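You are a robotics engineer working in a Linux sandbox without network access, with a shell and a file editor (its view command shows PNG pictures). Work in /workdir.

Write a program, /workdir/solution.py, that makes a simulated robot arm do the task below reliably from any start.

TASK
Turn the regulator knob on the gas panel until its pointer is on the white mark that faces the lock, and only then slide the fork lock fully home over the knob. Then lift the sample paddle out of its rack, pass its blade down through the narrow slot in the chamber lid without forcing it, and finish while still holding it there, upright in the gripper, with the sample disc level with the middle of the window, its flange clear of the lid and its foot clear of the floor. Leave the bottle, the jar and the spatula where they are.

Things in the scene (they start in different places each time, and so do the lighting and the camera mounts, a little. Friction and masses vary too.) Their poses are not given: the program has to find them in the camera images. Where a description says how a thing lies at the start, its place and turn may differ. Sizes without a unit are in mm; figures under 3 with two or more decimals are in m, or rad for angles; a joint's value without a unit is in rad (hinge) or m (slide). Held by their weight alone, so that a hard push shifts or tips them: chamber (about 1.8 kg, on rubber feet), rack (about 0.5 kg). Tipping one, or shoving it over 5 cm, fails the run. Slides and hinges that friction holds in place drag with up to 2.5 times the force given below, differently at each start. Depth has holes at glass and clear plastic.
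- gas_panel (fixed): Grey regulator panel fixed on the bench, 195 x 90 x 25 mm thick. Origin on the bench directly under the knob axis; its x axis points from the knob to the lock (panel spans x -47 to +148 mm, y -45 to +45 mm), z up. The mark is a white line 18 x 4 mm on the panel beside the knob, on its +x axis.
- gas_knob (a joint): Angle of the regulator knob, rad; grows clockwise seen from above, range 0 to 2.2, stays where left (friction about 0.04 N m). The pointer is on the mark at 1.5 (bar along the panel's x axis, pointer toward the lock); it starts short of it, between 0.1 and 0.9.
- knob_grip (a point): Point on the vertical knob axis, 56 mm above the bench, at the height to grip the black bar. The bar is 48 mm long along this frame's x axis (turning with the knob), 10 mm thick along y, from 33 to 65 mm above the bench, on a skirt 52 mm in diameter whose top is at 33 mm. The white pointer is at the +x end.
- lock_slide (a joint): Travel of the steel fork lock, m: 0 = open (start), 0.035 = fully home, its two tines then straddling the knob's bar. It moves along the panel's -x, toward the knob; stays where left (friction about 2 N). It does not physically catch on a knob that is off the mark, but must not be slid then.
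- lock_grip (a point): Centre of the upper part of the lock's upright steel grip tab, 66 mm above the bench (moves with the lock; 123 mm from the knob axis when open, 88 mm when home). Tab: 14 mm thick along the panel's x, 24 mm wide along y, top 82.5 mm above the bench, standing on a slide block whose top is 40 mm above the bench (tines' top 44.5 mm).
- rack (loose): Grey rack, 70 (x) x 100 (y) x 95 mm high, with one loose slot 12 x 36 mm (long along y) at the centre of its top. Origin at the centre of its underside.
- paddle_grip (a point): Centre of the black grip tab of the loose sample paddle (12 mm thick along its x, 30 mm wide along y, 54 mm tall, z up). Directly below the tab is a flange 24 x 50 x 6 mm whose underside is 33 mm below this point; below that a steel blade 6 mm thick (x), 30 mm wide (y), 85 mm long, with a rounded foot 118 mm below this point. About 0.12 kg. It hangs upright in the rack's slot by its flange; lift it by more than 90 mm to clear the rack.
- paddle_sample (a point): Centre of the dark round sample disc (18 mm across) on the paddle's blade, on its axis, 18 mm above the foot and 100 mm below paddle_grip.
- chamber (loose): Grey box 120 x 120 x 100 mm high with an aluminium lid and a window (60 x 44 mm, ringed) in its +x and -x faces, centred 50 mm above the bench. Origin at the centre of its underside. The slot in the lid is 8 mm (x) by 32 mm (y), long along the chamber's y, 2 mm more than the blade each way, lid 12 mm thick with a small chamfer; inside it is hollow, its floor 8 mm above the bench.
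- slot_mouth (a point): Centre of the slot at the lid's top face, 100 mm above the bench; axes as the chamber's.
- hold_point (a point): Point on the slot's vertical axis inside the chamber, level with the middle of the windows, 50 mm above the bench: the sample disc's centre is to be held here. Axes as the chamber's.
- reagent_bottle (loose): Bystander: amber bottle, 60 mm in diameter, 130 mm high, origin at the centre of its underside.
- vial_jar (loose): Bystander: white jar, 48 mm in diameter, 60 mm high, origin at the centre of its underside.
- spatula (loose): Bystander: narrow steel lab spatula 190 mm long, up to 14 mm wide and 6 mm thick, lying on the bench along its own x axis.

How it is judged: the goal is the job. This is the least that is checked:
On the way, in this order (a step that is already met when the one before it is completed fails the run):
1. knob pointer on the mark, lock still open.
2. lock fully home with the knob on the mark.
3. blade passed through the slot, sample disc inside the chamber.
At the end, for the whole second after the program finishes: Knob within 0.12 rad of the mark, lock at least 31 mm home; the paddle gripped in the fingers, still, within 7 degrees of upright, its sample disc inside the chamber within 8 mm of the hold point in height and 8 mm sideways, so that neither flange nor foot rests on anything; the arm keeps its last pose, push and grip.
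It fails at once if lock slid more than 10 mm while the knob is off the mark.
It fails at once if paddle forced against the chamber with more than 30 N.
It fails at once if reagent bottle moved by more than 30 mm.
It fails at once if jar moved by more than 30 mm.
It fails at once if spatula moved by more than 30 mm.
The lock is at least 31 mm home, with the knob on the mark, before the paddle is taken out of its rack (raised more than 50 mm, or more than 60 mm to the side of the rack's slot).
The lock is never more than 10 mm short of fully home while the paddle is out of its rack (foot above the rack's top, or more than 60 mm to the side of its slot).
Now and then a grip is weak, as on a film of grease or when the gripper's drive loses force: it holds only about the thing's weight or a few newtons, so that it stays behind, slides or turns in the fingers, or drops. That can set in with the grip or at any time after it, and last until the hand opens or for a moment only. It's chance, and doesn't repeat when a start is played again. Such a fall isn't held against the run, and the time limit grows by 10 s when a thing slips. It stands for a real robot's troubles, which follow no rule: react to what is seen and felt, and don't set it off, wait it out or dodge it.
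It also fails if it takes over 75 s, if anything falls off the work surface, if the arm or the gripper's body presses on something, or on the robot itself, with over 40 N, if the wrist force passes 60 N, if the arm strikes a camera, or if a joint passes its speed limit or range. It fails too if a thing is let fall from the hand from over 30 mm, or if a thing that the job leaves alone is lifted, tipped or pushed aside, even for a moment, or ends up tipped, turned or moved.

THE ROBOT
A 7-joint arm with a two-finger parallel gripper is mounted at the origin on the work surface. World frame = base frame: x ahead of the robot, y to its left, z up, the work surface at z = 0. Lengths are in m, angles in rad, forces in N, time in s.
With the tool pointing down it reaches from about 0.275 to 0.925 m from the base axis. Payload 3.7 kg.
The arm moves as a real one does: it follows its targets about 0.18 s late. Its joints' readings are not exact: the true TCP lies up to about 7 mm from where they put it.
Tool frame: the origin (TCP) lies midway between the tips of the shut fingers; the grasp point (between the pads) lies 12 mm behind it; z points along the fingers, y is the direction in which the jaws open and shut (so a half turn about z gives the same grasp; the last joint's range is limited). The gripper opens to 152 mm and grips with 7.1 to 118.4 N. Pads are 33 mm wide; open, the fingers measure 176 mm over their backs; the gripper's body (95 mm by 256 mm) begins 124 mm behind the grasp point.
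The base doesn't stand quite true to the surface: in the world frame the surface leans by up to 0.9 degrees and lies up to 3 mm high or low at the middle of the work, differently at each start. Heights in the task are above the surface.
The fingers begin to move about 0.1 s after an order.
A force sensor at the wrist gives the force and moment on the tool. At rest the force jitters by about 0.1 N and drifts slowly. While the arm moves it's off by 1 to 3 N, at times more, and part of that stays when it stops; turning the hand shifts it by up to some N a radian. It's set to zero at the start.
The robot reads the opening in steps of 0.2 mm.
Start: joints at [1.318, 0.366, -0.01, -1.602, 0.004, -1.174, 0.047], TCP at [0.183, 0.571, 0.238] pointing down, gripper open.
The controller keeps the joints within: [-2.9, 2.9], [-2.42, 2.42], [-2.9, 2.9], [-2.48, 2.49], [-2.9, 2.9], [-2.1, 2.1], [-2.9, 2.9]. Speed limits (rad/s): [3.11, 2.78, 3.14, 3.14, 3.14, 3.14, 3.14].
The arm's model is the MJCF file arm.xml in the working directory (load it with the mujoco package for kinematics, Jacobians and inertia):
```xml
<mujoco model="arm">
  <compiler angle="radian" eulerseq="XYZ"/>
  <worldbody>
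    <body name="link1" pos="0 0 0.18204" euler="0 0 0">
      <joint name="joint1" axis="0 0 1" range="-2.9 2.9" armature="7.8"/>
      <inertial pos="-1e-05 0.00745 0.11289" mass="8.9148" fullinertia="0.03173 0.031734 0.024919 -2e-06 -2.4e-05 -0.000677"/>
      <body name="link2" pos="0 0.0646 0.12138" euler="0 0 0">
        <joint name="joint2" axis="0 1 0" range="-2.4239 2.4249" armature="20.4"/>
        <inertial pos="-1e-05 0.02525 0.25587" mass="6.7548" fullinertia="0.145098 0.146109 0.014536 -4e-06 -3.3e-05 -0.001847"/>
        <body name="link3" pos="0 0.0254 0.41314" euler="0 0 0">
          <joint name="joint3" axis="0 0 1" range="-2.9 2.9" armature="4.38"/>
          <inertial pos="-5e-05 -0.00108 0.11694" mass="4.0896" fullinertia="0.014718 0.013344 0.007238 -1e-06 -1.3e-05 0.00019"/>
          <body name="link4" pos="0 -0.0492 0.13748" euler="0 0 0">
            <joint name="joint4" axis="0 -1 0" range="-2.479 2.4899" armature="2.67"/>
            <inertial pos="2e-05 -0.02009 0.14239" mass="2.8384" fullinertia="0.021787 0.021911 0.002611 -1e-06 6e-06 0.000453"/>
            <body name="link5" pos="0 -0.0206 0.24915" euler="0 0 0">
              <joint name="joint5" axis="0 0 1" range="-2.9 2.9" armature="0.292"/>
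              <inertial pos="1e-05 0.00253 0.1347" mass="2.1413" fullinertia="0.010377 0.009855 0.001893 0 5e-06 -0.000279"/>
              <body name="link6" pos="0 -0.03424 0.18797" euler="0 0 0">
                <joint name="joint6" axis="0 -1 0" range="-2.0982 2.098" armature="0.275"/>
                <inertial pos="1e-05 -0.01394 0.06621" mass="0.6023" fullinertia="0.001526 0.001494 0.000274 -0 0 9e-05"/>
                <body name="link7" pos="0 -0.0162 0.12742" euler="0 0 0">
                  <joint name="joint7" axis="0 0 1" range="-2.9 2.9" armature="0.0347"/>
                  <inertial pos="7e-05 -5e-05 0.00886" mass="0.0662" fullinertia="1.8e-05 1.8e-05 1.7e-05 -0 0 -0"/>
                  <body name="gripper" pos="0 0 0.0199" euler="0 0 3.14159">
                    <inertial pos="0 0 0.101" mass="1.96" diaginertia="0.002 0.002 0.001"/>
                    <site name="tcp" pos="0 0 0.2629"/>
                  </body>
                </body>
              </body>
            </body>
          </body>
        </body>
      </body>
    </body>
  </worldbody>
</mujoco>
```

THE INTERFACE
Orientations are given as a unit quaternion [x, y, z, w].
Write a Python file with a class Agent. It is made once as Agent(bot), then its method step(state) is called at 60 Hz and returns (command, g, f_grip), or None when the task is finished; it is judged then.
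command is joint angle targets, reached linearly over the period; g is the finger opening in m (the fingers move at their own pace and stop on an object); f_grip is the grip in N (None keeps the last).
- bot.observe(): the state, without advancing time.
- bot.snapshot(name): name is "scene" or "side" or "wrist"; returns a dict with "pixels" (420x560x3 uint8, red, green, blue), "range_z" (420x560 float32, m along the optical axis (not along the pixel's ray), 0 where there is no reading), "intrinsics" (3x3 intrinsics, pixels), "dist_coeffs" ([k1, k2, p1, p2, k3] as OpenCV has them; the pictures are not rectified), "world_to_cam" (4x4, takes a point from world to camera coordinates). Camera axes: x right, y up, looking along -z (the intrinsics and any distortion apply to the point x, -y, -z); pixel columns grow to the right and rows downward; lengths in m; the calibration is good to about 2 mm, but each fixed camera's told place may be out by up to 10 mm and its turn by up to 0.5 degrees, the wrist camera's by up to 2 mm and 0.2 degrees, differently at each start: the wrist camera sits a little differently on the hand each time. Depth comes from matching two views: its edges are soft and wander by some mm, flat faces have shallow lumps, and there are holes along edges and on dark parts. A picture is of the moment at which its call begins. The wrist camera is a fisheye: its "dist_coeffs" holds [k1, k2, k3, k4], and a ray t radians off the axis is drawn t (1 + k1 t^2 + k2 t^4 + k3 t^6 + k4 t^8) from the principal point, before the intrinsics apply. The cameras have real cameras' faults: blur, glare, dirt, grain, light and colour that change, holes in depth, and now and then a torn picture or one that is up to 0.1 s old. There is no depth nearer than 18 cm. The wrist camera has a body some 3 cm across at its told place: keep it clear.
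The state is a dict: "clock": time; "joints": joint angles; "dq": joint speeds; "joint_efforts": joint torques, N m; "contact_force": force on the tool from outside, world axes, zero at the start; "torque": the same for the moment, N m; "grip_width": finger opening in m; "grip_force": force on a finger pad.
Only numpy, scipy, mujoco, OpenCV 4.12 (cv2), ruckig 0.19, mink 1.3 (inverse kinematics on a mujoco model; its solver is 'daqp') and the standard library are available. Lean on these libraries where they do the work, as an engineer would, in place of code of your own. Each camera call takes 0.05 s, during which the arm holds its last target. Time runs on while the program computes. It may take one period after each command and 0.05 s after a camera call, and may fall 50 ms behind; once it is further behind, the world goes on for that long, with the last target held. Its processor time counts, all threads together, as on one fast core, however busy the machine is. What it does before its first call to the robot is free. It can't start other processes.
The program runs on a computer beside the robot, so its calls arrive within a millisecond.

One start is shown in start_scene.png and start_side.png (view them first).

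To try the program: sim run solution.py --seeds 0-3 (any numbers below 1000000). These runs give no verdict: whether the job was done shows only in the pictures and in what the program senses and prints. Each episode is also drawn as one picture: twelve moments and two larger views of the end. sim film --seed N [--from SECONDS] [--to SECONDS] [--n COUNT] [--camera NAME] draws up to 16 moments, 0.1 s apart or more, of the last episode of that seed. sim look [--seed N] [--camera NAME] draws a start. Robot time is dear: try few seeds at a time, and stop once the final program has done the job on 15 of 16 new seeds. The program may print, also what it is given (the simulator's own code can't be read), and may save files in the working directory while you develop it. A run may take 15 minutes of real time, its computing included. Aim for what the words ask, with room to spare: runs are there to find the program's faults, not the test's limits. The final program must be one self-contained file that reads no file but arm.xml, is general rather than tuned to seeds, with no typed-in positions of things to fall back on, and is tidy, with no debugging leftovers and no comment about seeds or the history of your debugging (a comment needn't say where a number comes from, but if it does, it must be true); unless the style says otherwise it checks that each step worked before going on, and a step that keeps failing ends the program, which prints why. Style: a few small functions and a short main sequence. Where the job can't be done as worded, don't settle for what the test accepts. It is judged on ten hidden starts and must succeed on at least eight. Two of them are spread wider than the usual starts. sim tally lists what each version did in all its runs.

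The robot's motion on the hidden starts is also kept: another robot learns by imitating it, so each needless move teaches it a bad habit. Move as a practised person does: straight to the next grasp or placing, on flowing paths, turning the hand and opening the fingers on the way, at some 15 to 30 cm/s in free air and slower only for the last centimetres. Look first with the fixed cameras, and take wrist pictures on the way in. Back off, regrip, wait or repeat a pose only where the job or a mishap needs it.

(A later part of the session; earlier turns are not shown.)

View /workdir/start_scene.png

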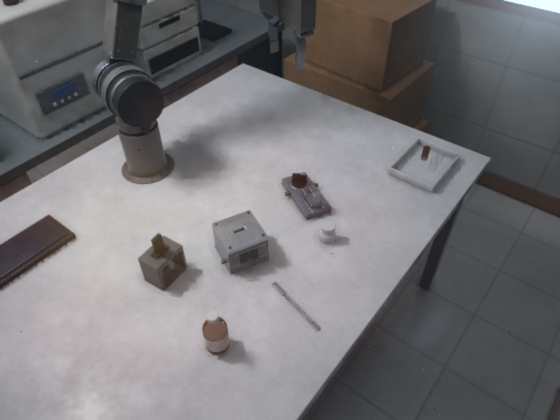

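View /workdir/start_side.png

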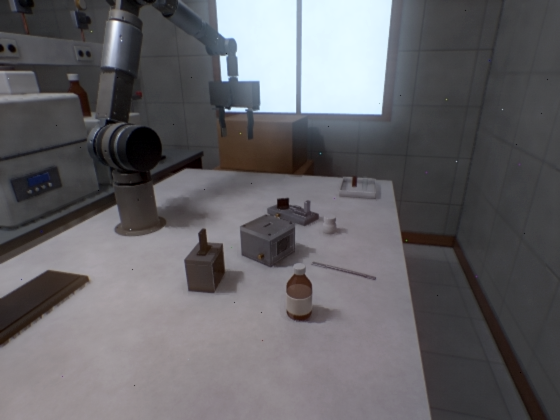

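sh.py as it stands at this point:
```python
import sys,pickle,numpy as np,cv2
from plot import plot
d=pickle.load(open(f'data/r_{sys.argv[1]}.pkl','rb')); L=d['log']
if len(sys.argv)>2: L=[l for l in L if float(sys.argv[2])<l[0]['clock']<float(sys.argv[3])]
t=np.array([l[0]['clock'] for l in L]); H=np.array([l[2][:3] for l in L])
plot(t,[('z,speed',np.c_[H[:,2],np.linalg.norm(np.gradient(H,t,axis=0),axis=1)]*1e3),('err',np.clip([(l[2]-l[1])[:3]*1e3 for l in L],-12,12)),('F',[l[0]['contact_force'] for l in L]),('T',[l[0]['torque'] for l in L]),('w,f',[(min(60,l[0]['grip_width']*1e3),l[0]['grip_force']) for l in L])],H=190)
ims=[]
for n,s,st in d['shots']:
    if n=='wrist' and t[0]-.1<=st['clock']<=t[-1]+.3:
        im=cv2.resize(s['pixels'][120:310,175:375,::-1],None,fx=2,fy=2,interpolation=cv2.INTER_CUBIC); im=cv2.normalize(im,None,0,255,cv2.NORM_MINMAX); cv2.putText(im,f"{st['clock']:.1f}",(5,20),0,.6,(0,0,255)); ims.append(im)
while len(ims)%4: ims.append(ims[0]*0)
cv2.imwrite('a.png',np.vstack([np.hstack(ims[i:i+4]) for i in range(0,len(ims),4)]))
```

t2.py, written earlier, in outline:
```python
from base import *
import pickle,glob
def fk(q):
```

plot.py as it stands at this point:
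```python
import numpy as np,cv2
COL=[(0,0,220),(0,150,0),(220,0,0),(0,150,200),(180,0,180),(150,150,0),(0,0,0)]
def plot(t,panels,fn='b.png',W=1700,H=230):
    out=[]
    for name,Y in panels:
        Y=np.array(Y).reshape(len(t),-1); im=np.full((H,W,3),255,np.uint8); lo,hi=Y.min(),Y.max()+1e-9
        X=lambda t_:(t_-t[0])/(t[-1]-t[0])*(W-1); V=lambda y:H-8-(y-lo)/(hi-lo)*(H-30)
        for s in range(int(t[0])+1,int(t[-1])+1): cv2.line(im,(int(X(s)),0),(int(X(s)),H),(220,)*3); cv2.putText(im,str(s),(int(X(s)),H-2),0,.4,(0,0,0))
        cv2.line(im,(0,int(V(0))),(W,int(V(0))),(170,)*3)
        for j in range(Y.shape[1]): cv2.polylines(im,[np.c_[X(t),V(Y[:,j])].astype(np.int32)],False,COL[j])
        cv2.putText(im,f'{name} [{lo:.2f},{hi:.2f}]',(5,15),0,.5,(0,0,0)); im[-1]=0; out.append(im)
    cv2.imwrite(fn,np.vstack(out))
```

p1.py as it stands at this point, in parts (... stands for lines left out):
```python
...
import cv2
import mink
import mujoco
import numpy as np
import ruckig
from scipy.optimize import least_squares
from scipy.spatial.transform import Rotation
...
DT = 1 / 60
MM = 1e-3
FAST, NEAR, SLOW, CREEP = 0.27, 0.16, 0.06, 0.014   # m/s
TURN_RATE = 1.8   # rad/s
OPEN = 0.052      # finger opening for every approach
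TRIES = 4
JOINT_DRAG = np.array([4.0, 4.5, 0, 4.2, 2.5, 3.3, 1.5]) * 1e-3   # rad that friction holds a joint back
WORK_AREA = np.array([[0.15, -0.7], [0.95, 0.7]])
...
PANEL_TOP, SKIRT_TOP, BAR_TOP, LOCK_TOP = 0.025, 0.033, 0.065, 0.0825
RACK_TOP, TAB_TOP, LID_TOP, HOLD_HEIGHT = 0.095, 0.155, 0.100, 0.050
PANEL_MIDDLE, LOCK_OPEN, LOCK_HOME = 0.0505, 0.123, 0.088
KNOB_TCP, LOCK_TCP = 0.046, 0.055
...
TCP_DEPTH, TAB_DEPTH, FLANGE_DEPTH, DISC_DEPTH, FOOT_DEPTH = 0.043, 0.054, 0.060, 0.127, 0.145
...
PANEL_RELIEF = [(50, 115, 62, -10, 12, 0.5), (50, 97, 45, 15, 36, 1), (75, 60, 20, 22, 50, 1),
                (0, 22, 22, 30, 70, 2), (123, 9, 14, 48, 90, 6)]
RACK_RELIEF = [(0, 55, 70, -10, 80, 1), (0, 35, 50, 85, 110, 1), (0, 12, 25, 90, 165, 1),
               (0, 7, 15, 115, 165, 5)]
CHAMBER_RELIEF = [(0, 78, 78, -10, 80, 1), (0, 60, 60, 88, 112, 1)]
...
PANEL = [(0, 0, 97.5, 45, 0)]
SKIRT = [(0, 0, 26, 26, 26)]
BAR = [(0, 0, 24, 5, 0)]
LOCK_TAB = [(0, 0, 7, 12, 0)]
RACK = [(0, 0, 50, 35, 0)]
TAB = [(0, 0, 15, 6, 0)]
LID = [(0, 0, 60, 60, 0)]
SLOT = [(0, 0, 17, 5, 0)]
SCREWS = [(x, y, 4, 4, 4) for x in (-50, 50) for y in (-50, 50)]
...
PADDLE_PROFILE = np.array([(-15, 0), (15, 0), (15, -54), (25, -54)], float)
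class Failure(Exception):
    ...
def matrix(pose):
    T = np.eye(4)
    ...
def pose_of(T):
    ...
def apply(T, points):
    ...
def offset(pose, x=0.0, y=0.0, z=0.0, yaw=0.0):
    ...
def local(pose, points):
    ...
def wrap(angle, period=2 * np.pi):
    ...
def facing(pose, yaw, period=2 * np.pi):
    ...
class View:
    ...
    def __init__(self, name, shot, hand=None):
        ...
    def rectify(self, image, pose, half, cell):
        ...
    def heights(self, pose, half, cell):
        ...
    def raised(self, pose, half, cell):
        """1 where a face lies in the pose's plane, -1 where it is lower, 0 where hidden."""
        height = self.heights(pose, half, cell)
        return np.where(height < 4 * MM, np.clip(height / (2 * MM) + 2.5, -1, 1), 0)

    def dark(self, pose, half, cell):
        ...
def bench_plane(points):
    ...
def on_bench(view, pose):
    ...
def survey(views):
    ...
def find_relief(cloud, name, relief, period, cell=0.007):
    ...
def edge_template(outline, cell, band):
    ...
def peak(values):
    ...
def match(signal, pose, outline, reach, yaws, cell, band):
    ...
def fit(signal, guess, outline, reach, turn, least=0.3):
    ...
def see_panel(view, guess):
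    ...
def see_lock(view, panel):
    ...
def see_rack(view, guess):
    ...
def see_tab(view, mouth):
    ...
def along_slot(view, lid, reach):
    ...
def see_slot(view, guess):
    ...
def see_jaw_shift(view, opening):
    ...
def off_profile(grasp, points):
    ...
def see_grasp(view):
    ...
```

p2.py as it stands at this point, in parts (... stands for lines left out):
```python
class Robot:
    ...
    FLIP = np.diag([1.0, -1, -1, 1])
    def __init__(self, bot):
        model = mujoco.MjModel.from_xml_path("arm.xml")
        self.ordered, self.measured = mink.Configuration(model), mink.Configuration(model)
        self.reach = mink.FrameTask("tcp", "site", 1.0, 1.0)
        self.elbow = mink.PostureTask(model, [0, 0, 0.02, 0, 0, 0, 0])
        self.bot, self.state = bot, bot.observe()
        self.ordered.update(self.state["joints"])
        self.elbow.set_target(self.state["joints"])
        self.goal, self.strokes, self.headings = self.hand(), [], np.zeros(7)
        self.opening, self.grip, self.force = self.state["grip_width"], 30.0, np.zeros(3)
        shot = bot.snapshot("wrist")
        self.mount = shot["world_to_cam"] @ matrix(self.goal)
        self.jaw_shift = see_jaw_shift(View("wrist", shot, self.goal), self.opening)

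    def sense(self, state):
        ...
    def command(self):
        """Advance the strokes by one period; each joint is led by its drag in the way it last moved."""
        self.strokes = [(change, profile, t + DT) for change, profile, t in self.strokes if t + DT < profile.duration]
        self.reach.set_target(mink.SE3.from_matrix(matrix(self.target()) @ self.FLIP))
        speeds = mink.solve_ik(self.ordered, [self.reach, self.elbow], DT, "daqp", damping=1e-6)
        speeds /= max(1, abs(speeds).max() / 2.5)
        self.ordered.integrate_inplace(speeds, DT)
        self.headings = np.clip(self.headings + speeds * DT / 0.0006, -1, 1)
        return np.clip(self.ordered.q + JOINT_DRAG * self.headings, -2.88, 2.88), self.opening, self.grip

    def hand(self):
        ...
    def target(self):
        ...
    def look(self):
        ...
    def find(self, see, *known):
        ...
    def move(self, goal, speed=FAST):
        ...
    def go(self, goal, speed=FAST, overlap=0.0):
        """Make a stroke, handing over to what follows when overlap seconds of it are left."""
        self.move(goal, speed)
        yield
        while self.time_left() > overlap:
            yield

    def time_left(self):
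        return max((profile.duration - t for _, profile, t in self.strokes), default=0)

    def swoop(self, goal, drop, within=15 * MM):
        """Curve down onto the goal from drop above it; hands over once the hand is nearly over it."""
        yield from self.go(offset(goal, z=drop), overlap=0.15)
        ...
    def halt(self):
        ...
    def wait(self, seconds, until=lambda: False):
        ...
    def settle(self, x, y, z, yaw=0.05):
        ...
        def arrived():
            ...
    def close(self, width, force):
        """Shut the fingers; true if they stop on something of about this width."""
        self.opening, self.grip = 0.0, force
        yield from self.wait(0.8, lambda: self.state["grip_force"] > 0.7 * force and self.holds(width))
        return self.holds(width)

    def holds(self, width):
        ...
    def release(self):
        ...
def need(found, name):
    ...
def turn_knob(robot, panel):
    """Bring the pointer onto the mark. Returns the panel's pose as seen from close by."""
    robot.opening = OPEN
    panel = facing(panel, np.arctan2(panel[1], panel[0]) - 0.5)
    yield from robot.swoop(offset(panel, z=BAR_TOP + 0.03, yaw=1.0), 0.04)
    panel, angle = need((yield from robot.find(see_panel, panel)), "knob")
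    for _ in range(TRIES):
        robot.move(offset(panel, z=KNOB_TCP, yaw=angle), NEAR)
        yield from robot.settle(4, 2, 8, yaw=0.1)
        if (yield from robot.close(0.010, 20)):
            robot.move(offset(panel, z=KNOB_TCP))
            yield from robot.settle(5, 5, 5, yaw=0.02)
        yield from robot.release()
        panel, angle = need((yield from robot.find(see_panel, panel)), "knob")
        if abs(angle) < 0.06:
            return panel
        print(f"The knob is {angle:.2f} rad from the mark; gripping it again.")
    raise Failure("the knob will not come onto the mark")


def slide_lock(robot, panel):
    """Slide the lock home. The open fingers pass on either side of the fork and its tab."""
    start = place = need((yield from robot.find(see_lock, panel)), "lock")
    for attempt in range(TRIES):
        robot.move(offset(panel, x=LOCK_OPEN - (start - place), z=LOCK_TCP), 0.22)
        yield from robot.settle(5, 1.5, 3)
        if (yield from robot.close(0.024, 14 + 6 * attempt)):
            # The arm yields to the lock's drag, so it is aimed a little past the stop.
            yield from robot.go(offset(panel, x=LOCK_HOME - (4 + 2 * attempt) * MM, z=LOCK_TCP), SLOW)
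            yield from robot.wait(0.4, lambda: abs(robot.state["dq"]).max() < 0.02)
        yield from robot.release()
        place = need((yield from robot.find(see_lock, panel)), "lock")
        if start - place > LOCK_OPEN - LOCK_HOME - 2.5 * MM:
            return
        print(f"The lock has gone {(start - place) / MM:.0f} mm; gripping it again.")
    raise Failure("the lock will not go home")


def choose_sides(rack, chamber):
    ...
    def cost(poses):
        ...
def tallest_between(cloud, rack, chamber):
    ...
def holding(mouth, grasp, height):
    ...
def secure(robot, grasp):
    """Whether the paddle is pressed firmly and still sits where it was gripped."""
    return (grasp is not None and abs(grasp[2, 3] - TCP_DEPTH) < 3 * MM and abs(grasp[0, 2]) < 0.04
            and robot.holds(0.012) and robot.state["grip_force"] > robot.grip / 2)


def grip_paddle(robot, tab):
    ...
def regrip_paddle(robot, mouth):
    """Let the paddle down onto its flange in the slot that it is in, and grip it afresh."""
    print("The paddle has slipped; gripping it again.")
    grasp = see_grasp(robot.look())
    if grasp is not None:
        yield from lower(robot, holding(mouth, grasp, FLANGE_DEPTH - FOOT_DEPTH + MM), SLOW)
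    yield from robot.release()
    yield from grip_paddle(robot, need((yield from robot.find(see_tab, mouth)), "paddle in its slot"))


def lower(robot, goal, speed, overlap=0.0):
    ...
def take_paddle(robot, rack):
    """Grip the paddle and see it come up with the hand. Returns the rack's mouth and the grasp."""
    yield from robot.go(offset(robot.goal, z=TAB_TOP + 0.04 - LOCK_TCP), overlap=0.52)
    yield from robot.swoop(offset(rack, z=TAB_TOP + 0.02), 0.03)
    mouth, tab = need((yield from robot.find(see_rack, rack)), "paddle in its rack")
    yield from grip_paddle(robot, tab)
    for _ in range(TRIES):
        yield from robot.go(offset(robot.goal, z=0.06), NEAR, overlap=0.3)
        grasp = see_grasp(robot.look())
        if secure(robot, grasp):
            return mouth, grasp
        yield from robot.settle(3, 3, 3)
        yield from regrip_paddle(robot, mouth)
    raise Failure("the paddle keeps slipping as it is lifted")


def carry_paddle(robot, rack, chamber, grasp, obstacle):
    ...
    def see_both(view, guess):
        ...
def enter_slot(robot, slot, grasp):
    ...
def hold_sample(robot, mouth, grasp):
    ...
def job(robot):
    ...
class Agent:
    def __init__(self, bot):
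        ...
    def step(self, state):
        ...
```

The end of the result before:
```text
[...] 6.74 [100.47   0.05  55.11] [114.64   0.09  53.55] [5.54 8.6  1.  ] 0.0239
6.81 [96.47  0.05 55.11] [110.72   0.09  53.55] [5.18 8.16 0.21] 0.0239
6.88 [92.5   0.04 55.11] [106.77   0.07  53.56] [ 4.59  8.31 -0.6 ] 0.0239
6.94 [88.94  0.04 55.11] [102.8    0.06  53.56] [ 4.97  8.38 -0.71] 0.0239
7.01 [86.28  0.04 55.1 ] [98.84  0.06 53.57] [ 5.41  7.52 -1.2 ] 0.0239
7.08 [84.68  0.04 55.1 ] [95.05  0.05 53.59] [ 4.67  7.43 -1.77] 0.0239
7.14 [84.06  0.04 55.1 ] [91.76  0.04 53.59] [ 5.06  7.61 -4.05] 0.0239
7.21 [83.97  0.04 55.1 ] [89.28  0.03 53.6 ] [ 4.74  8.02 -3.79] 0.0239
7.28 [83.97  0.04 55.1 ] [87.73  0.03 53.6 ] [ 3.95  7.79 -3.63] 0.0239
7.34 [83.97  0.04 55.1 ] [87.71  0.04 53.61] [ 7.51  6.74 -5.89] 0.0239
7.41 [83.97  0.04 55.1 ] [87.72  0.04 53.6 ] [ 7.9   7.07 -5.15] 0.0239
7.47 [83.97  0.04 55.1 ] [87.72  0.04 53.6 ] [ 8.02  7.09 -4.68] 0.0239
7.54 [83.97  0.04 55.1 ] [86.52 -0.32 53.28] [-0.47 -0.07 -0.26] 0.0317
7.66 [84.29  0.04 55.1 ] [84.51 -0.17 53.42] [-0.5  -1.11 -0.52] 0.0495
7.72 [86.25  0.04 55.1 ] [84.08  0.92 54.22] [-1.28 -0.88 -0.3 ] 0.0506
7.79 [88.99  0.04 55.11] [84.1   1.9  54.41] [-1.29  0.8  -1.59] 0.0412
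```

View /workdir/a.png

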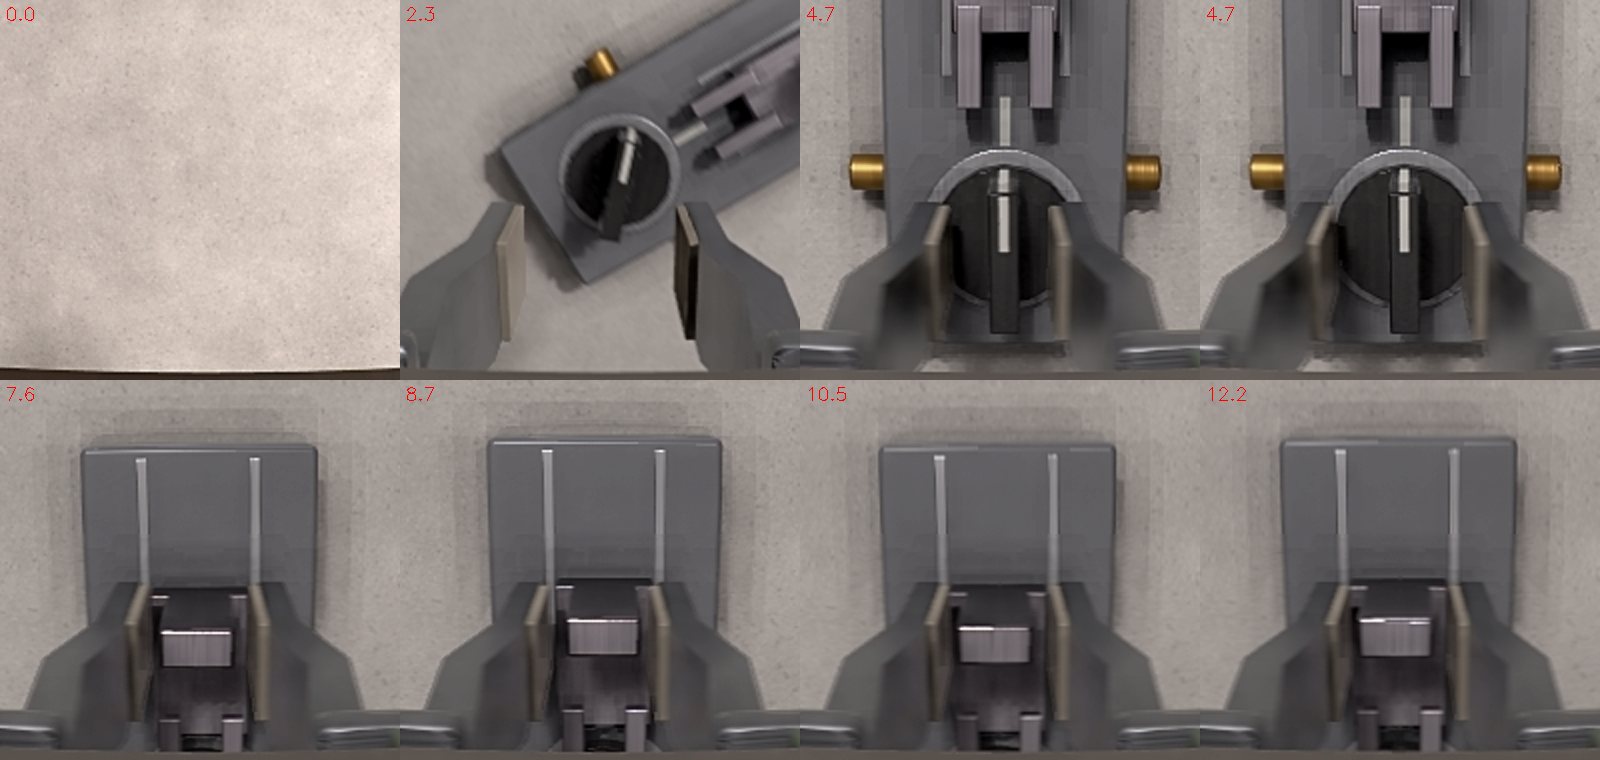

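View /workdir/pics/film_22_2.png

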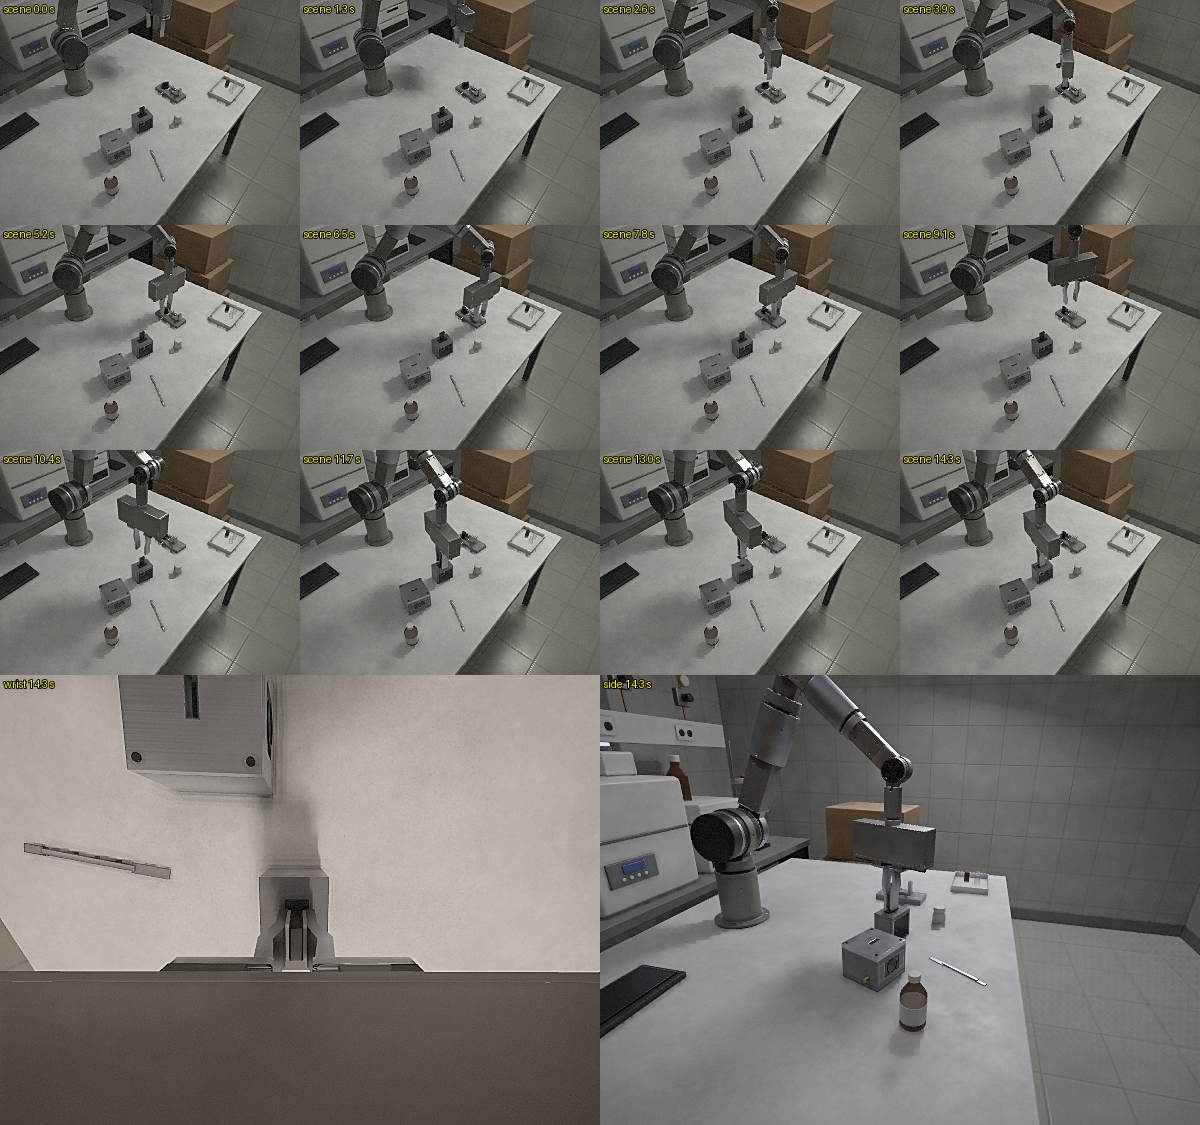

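```bash
cd /workdir; cat > ed.py <<'E'
class Ed:
    def __init__(s,f): s.f=f; s.s=open(f).read()
    def __call__(s,a,b):
        assert s.s.count(a)==1,a
        s.s=s.s.replace(a,b); open(s.f,'w').write(s.s)
    def between(s,a,b,new):
        i=s.s.index(a); j=s.s.index(b,i); s.s=s.s[:i]+new+s.s[j:]; open(s.f,'w').write(s.s)
E
python - <<'E'
from ed import Ed
r=Ed('p1.py')
r("np.clip(height / (2 * MM) + 2.5, -1, 1)","np.clip(height / (1.5 * MM) + 2, -1, 1)")
r=Ed('p2.py')
r('''        self.goal, self.strokes, self.headings = self.hand(), [], np.zeros(7)
''','''        self.goal, self.strokes = self.hand(), []
        self.headings, self.braced = np.zeros(7), None
''')
r('''by one period; each joint is led by its drag in the way it last moved."""''','''by one period."""''')
r.between("        self.headings = np.clip","    def hand(",'''        return np.clip(self.ordered.q + self.lead(speeds), -2.88, 2.88), self.opening, self.grip

    def lead(self, speeds):
        """In contact the controller does not make up for friction: lead the joints that have reversed."""
        moved = (self.state["dq"] if self.braced is None else speeds) * DT
        self.headings = np.clip(self.headings + moved / 0.0006, -1, 1)
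        return 0 if self.braced is None else JOINT_DRAG * (self.headings - self.braced)

''')
r('''    def time_left(''','''    def push(self, goal, speed):
        """Make a stroke while gripping something that is guided."""
        self.braced = self.headings
        yield from self.go(goal, speed)
        yield from self.wait(0.4, lambda: abs(self.state["dq"]).max() < 0.02)
        self.braced = None

    def time_left(''')
r('''            yield from robot.go(offset(panel, x=LOCK_HOME - (4 + 2 * attempt) * MM, z=LOCK_TCP), SLOW)
            yield from robot.wait(0.4, lambda: abs(robot.state["dq"]).max() < 0.02)
''','''            yield from robot.push(offset(panel, x=LOCK_HOME - (5 + attempt) * MM, z=LOCK_TCP), SLOW)
''')
r("start = place = need((yield from robot.find(see_lock, panel)), \"lock\")","place = LOCK_OPEN")
r("x=LOCK_OPEN - (start - place)","x=place")
r("if start - place > LOCK_OPEN - LOCK_HOME - 2.5 * MM:","if place < LOCK_HOME + 3 * MM:")
r("The lock has gone {(start - place) / MM:.0f} mm;","The lock is {(place - LOCK_HOME) / MM:.0f} mm short;")
r('''        """Shut the fingers; true if they stop on something of about this width."""
        self.opening, self.grip = 0.0, force
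''','''        """Shut the fingers, gently at the last; true if they stop on something of about this width."""
        self.grip = force
        while self.opening > width - 3 * MM:
            self.opening -= max(MM, 0.25 * (self.opening - width - 3 * MM))
            yield
        self.opening = 0.0
''')
r("abs(grasp[2, 3] - TCP_DEPTH) < 3 * MM","grasp[2, 3] > TCP_DEPTH - 4 * MM")
r('''FLANGE_DEPTH - FOOT_DEPTH + MM), SLOW)
''','''FLANGE_DEPTH - FOOT_DEPTH + 3 * MM), SLOW)
        yield from robot.settle(2, 2, 2)
''')
r('''    for _ in range(TRIES):
        yield from lower(robot, holding(mouth, grasp, foot), SLOW)
        yield from robot.settle(3, 3, 1)
        grasp = yield from robot.find(see_grasp)
''','''    yield from lower(robot, holding(mouth, grasp, foot + 0.012), SLOW, overlap=0.25)
    grasp = yield from robot.find(see_grasp)
    for _ in range(TRIES):
        if grasp is not None:
            yield from lower(robot, holding(mouth, grasp, foot), SLOW / 2)
            yield from robot.settle(3, 3, 1.5)
            grasp = yield from robot.find(see_grasp)
''')
E
cat p1.py p2.py dbg.py > dev.py; sim run dev.py --seeds 0-3
```

```text
seed 0: ran (17.76 s, 0.28 s of it while the program computed)
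  peaks (forces smoothed over 0.04 s; joint_speed as a share of its limit): {'wrist_N': 26.65, 'joint_speed': 0.54}
  printed:
    [0.05] tallest_between 0.1033
    [1.98] see_panel [354.8 316.3   1.7  12.7] | 0.8865
    [4.41] see_panel [353.7 316.7   2.2  12.5] | 0.0237
    [7.22] see_lock 0.089
    [9.06] see_tab [535.3 126.9 154.6 -83.1]
    [10.82] see_grasp G[-1.3 42.  -0. ]
    [12.43] see_slot [ 429.5 -133.9   97.7  -78.2]
    [12.43] see_grasp G[-1.5 41.9 -0. ]
    [12.93] see_slot [ 429.7 -132.9   98.   -78.1]
    [12.93] see_grasp G[-1.5 42.  -0. ]
    [15.57] see_grasp G[-1.6 41.9 -0. ]
    [16.41] see_grasp G[-1.6 42.  -0. ]
    [16.41] Done: the sample is held level with the window.
    [16.41] key 44580
seed 1: ran (18.17 s, 0.32 s of it while the program computed)
  peaks (forces smoothed over 0.04 s; joint_speed as a share of its limit): {'wrist_N': 13.13, 'joint_speed': 0.46}
  printed:
    [0.05] tallest_between 0.1063
    [2.23] see_panel [449.1 322.1  -4.3   5.7] | 0.6165
    [4.55] see_panel [448.8 321.3  -3.7   5.3] | 0.0292
    [7.38] see_lock 0.0885
    [9.12] see_tab [518.3 104.7 149.9 -99. ]
    [11.00] see_grasp G[-3.  43.3 -0. ]
    [12.77] see_slot [ 528.4 -211.8   94.6  -94.5]
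    [12.77] see_grasp G[-3.1 43.1 -0. ]
    [13.35] see_slot [ 528.3 -210.4   94.7  -94.6]
    [13.35] see_grasp G[-2.9 43.2 -0. ]
    [15.98] see_grasp G[-3.1 43.1 -0. ]
    [16.82] see_grasp G[-3.  43.3 -0. ]
    [16.82] Done: the sample is held level with the window.
    [16.82] key 47284
seed 2: ran (19.61 s, 0.28 s of it while the program computed)
  peaks (forces smoothed over 0.04 s; joint_speed as a share of its limit): {'wrist_N': 59.67, 'joint_speed': 0.57}
  printed:
    [0.05] tallest_between 0.1073
    [2.14] see_panel [458.  341.   -4.1  -6.9] | 1.3141
    [5.54] see_panel [453.2 345.6  -3.4  -7.1] | 0.0096
    [8.38] see_lock 0.0887
    [10.43] see_tab [ 551.8    1.1  147.3 -107.6]
    [12.28] see_grasp G[-0.6 43.1 -0. ]
    [13.64] see_slot [ 559.8 -219.2   89.6 -112.9]
    [13.64] see_grasp G[-0.6 43.2 -0. ]
    [14.12] see_slot [ 560.2 -217.7   89.7 -113. ]
    [14.12] see_grasp G[-0.8 43.2 -0. ]
    [17.43] see_grasp G[-0.9 43.2 -0. ]
    [18.26] see_grasp G[-0.6 43.2 -0. ]
    [18.26] Done: the sample is held level with the window.
    [18.26] key 47576
seed 3: stopped at 13.48 s: the force at the wrist passed 60 N (13.48 s, 0.38 s of it while the program computed)
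  peaks (forces smoothed over 0.04 s; joint_speed as a share of its limit): {'wrist_N': 69.23, 'joint_speed': 0.53}
  printed:
    [0.05] tallest_between 0.1053
    [2.45] see_panel [462.5 288.   -7.3  27.3] | 0.8544
    [5.20] see_panel [463.8 287.7  -6.8  27.2] | 0.0061
    [8.23] see_lock 0.0887
    [10.45] see_tab [496.9 -42.3 146.7 -82. ]
    [12.28] see_grasp G[-0.  40.2 -0. ]
    [12.70] The paddle has slipped; gripping it again.
    [12.70] see_grasp G[ 0.2 45.7 -0. ]
seed 0 drawn, picture: /workdir/pics/film_26_0.png
seed 1 drawn, picture: /workdir/pics/film_26_1.png
seed 2 drawn, picture: /workdir/pics/film_26_2.png
seed 3 drawn, picture: /workdir/pics/film_26_3.png
4 run
```

```bash
cd /workdir; python sh.py 47576; sim film --seed 3 --from 12.0 --to 13.5 --n 16 --camera wrist
```

View /workdir/a.png

View /workdir/b.png

```text
picture: /workdir/pics/part_0_3.png
```

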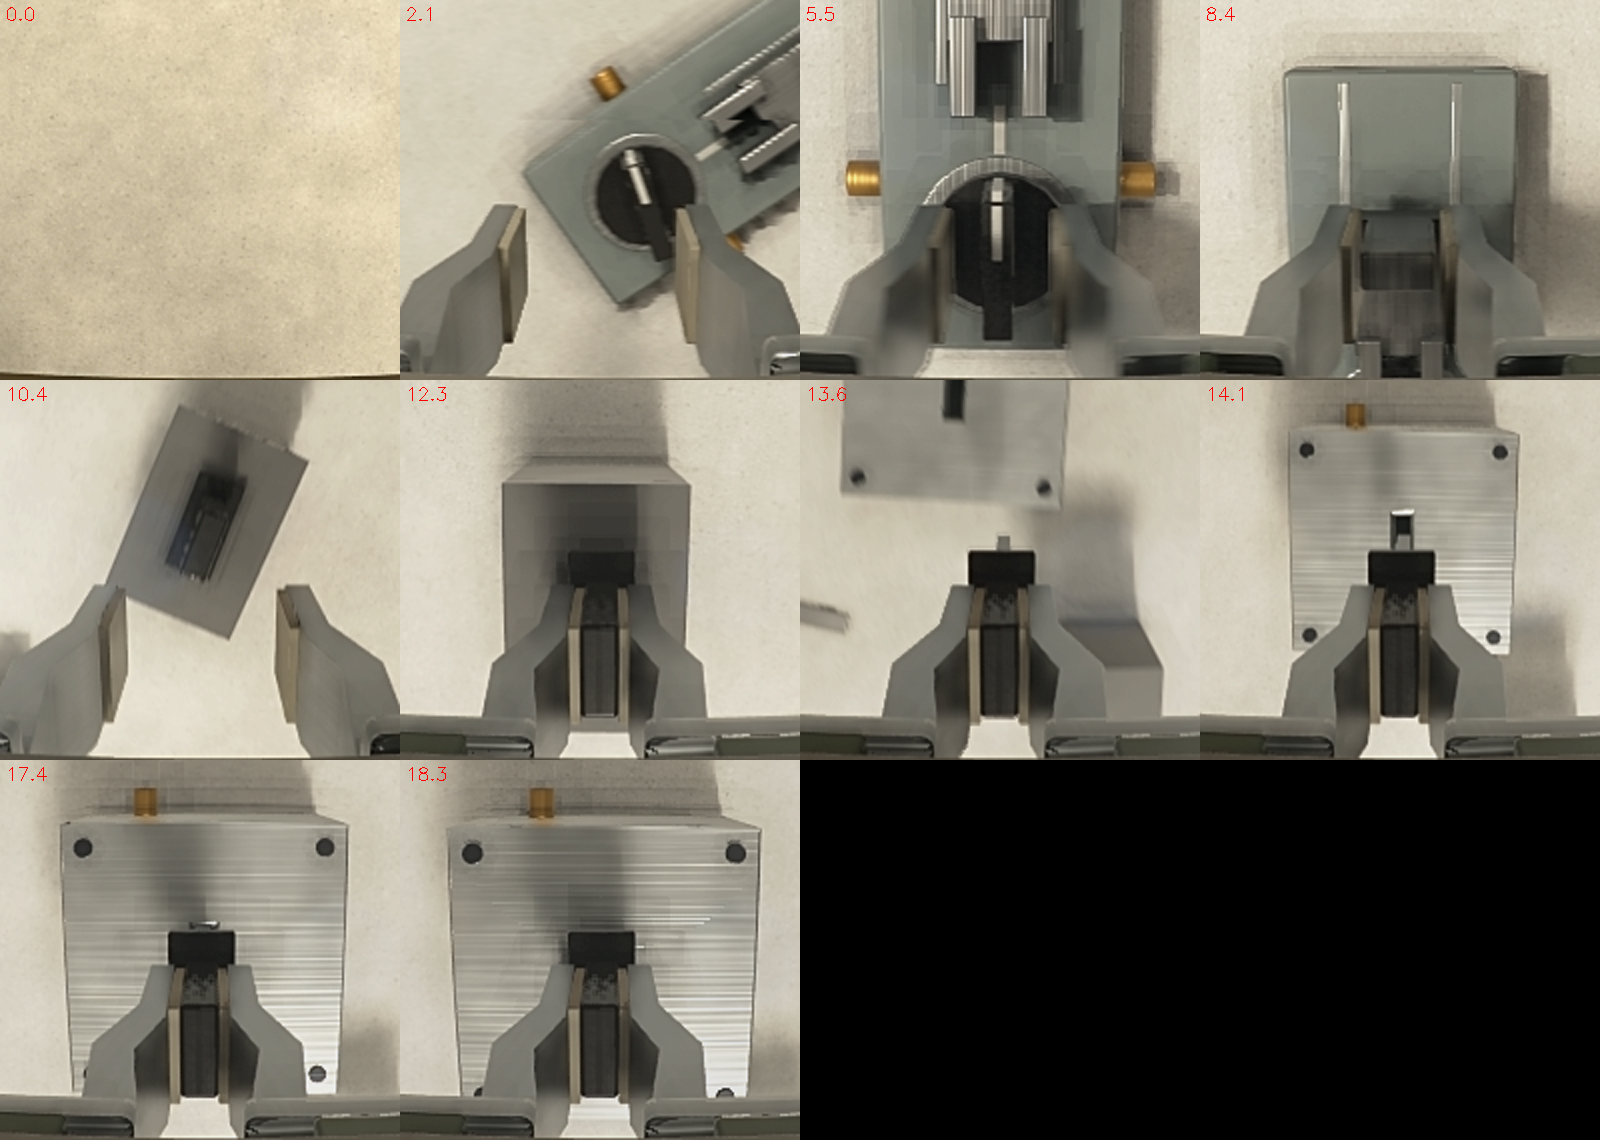

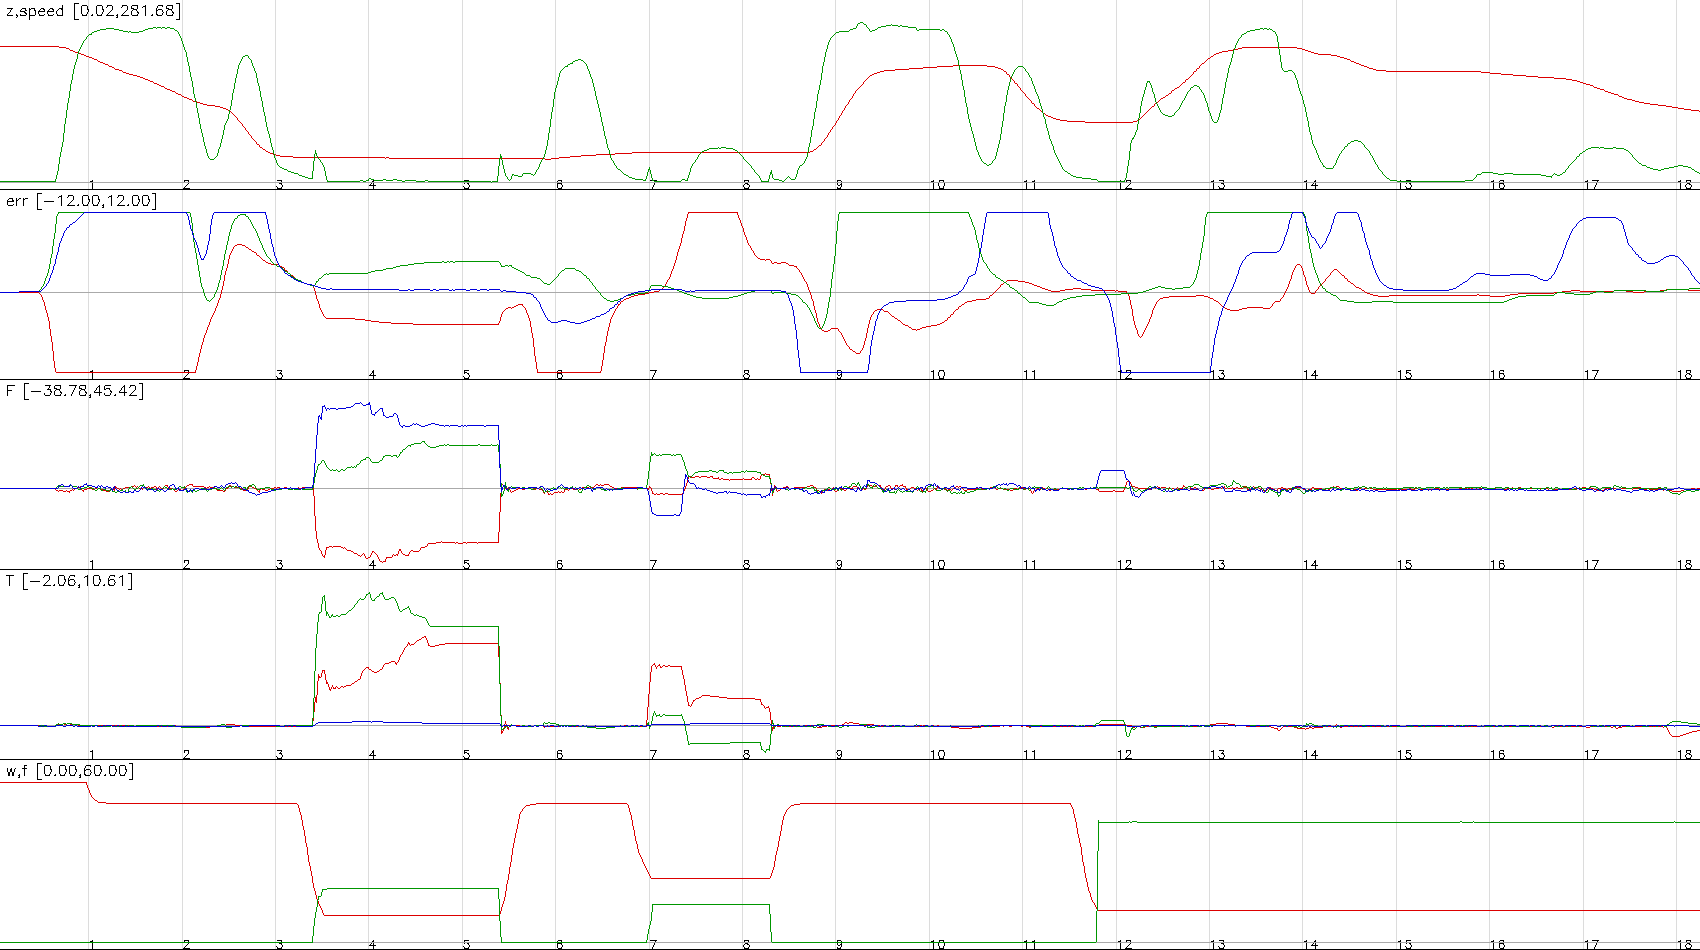

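View /workdir/pics/part_0_3.png

```bash
cd /workdir; cat > t10.py <<'E'
exec(open('ld.py').read())
from t2 import fk
for k in(44580,47284,47576):
    for v in views(k):
        q=v.st['joints']; vel=(fk(q+v.st['dq']*1e-3)-fk(q))[:3,3]*1e6
        print(round(v.t,2),(v.hand[:3]-fk(q)[:3,3])*1e3,vel)
    print()
d=pickle.load(open('data/r_47576.pkl','rb')); L=d['log']
m=mujoco.MjModel.from_xml_path('arm.xml');dd=mujoco.MjData(m); R=[]
for l in L:
    dd.qpos[:]=l[0]['joints']; dd.qvel[:]=l[0]['dq']; mujoco.mj_forward(m,dd); R.append(l[0]['joint_efforts']-dd.qfrc_bias)
R=np.array(R); V=np.array([l[0]['dq'] for l in L])
from plot import plot
plot(np.array([l[0]['clock'] for l in L]),[(f'j{j+1}',np.c_[R[:,j],np.clip(V[:,j]*50,-1,1)*R[:,j].std()]) for j in (0,1,3,4,5)],H=190)
E
python t10.py
```

View /workdir/b.png

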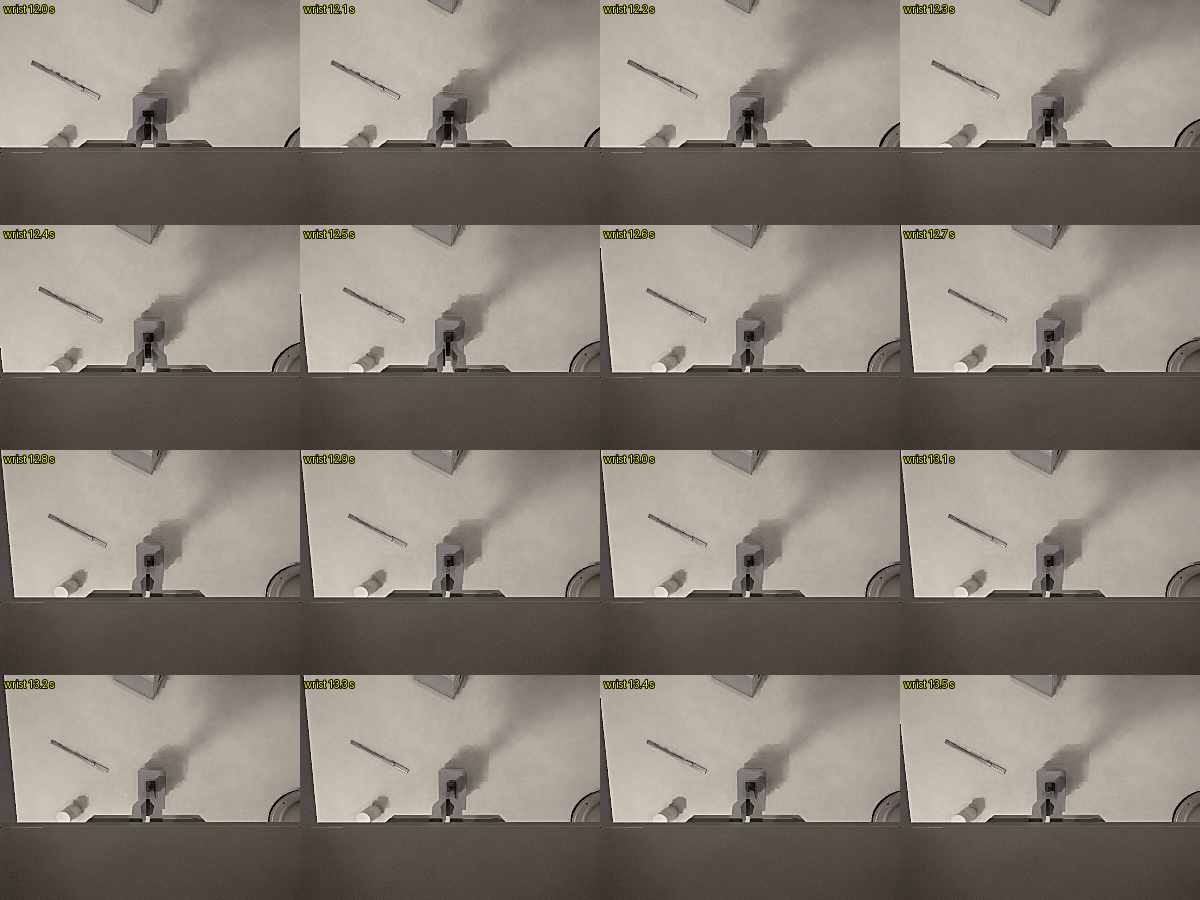

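```text
0.0 [ 0. -0.  0.] [1.37 0.39 0.5 ]
1.98 [-6.74  9.42  2.98] [ 73.16 -99.24 -31.41]
4.41 [-0.  0.  0.] [-0.59 -0.25 -5.58]
7.22 [-0.  0.  0.] [-16.49   7.81   0.17]
9.06 [-0.    0.01 -0.  ] [ 36.9  -77.41  -1.18]
10.82 [ 0.01  0.   -0.  ] [ 13.32   4.48 143.61]
12.43 [ 0.  0. -0.] [ -95.09 -251.3    -0.06]
12.93 [0.01 0.   0.  ] [-21.65 -29.98 -24.34]
15.57 [ 0.    0.01 -0.  ] [ -2.11   0.13 -59.56]
16.41 [-0.    0.01 -0.  ] [ -1.16   0.06 -12.24]

0.0 [-0. -0.  0.] [-0.21  1.27  0.34]
2.23 [-0.   -0.01 -0.01] [  92.29 -102.07  -50.33]
4.55 [ 0.  0. -0.] [ 0.53  2.5  -2.26]
7.38 [ 0.22  0.17 -0.  ] [-7.81 -1.34 -1.55]
9.12 [ 0. -0.  0.] [  -5.21 -114.1     7.07]
11.0 [ 0.01 -0.    0.  ] [ 15.57   6.35 145.1 ]
12.77 [-0.93 17.98  0.  ] [  13.59 -269.9     0.16]
13.35 [ 0.    0.01 -0.01] [ 22.47 -16.04 -16.73]
15.98 [-0.    0.   -0.01] [ -0.74   0.25 -59.33]
16.82 [ 0.01 -0.   -0.  ] [ -0.04  -0.52 -11.45]

0.0 [ 0.  0. -0.] [-1.28 -0.02 -0.3 ]
2.14 [0.   0.01 0.  ] [ 89.28 -97.96 -58.15]
5.54 [-0.    0.01 -0.  ] [ 12.4  -13.4    0.06]
8.38 [0.01 0.01 0.  ] [ 1.08  0.57 -3.44]
10.43 [0.01 0.   0.  ] [   3.07 -113.15    0.7 ]
12.28 [ 0.01 -0.01 -0.  ] [ 10.7    3.51 142.95]
13.64 [ 0.   -0.01 -0.01] [  17.76 -269.38   -0.01]
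14.12 [ 0.01  0.   -0.01] [ 10.43 -50.65 -33.92]
17.43 [-0.   -0.01 -0.01] [ -0.56  -1.59 -58.5 ]
18.26 [ 0.01 -0.01  0.  ] [ -0.51   0.25 -13.65]
```

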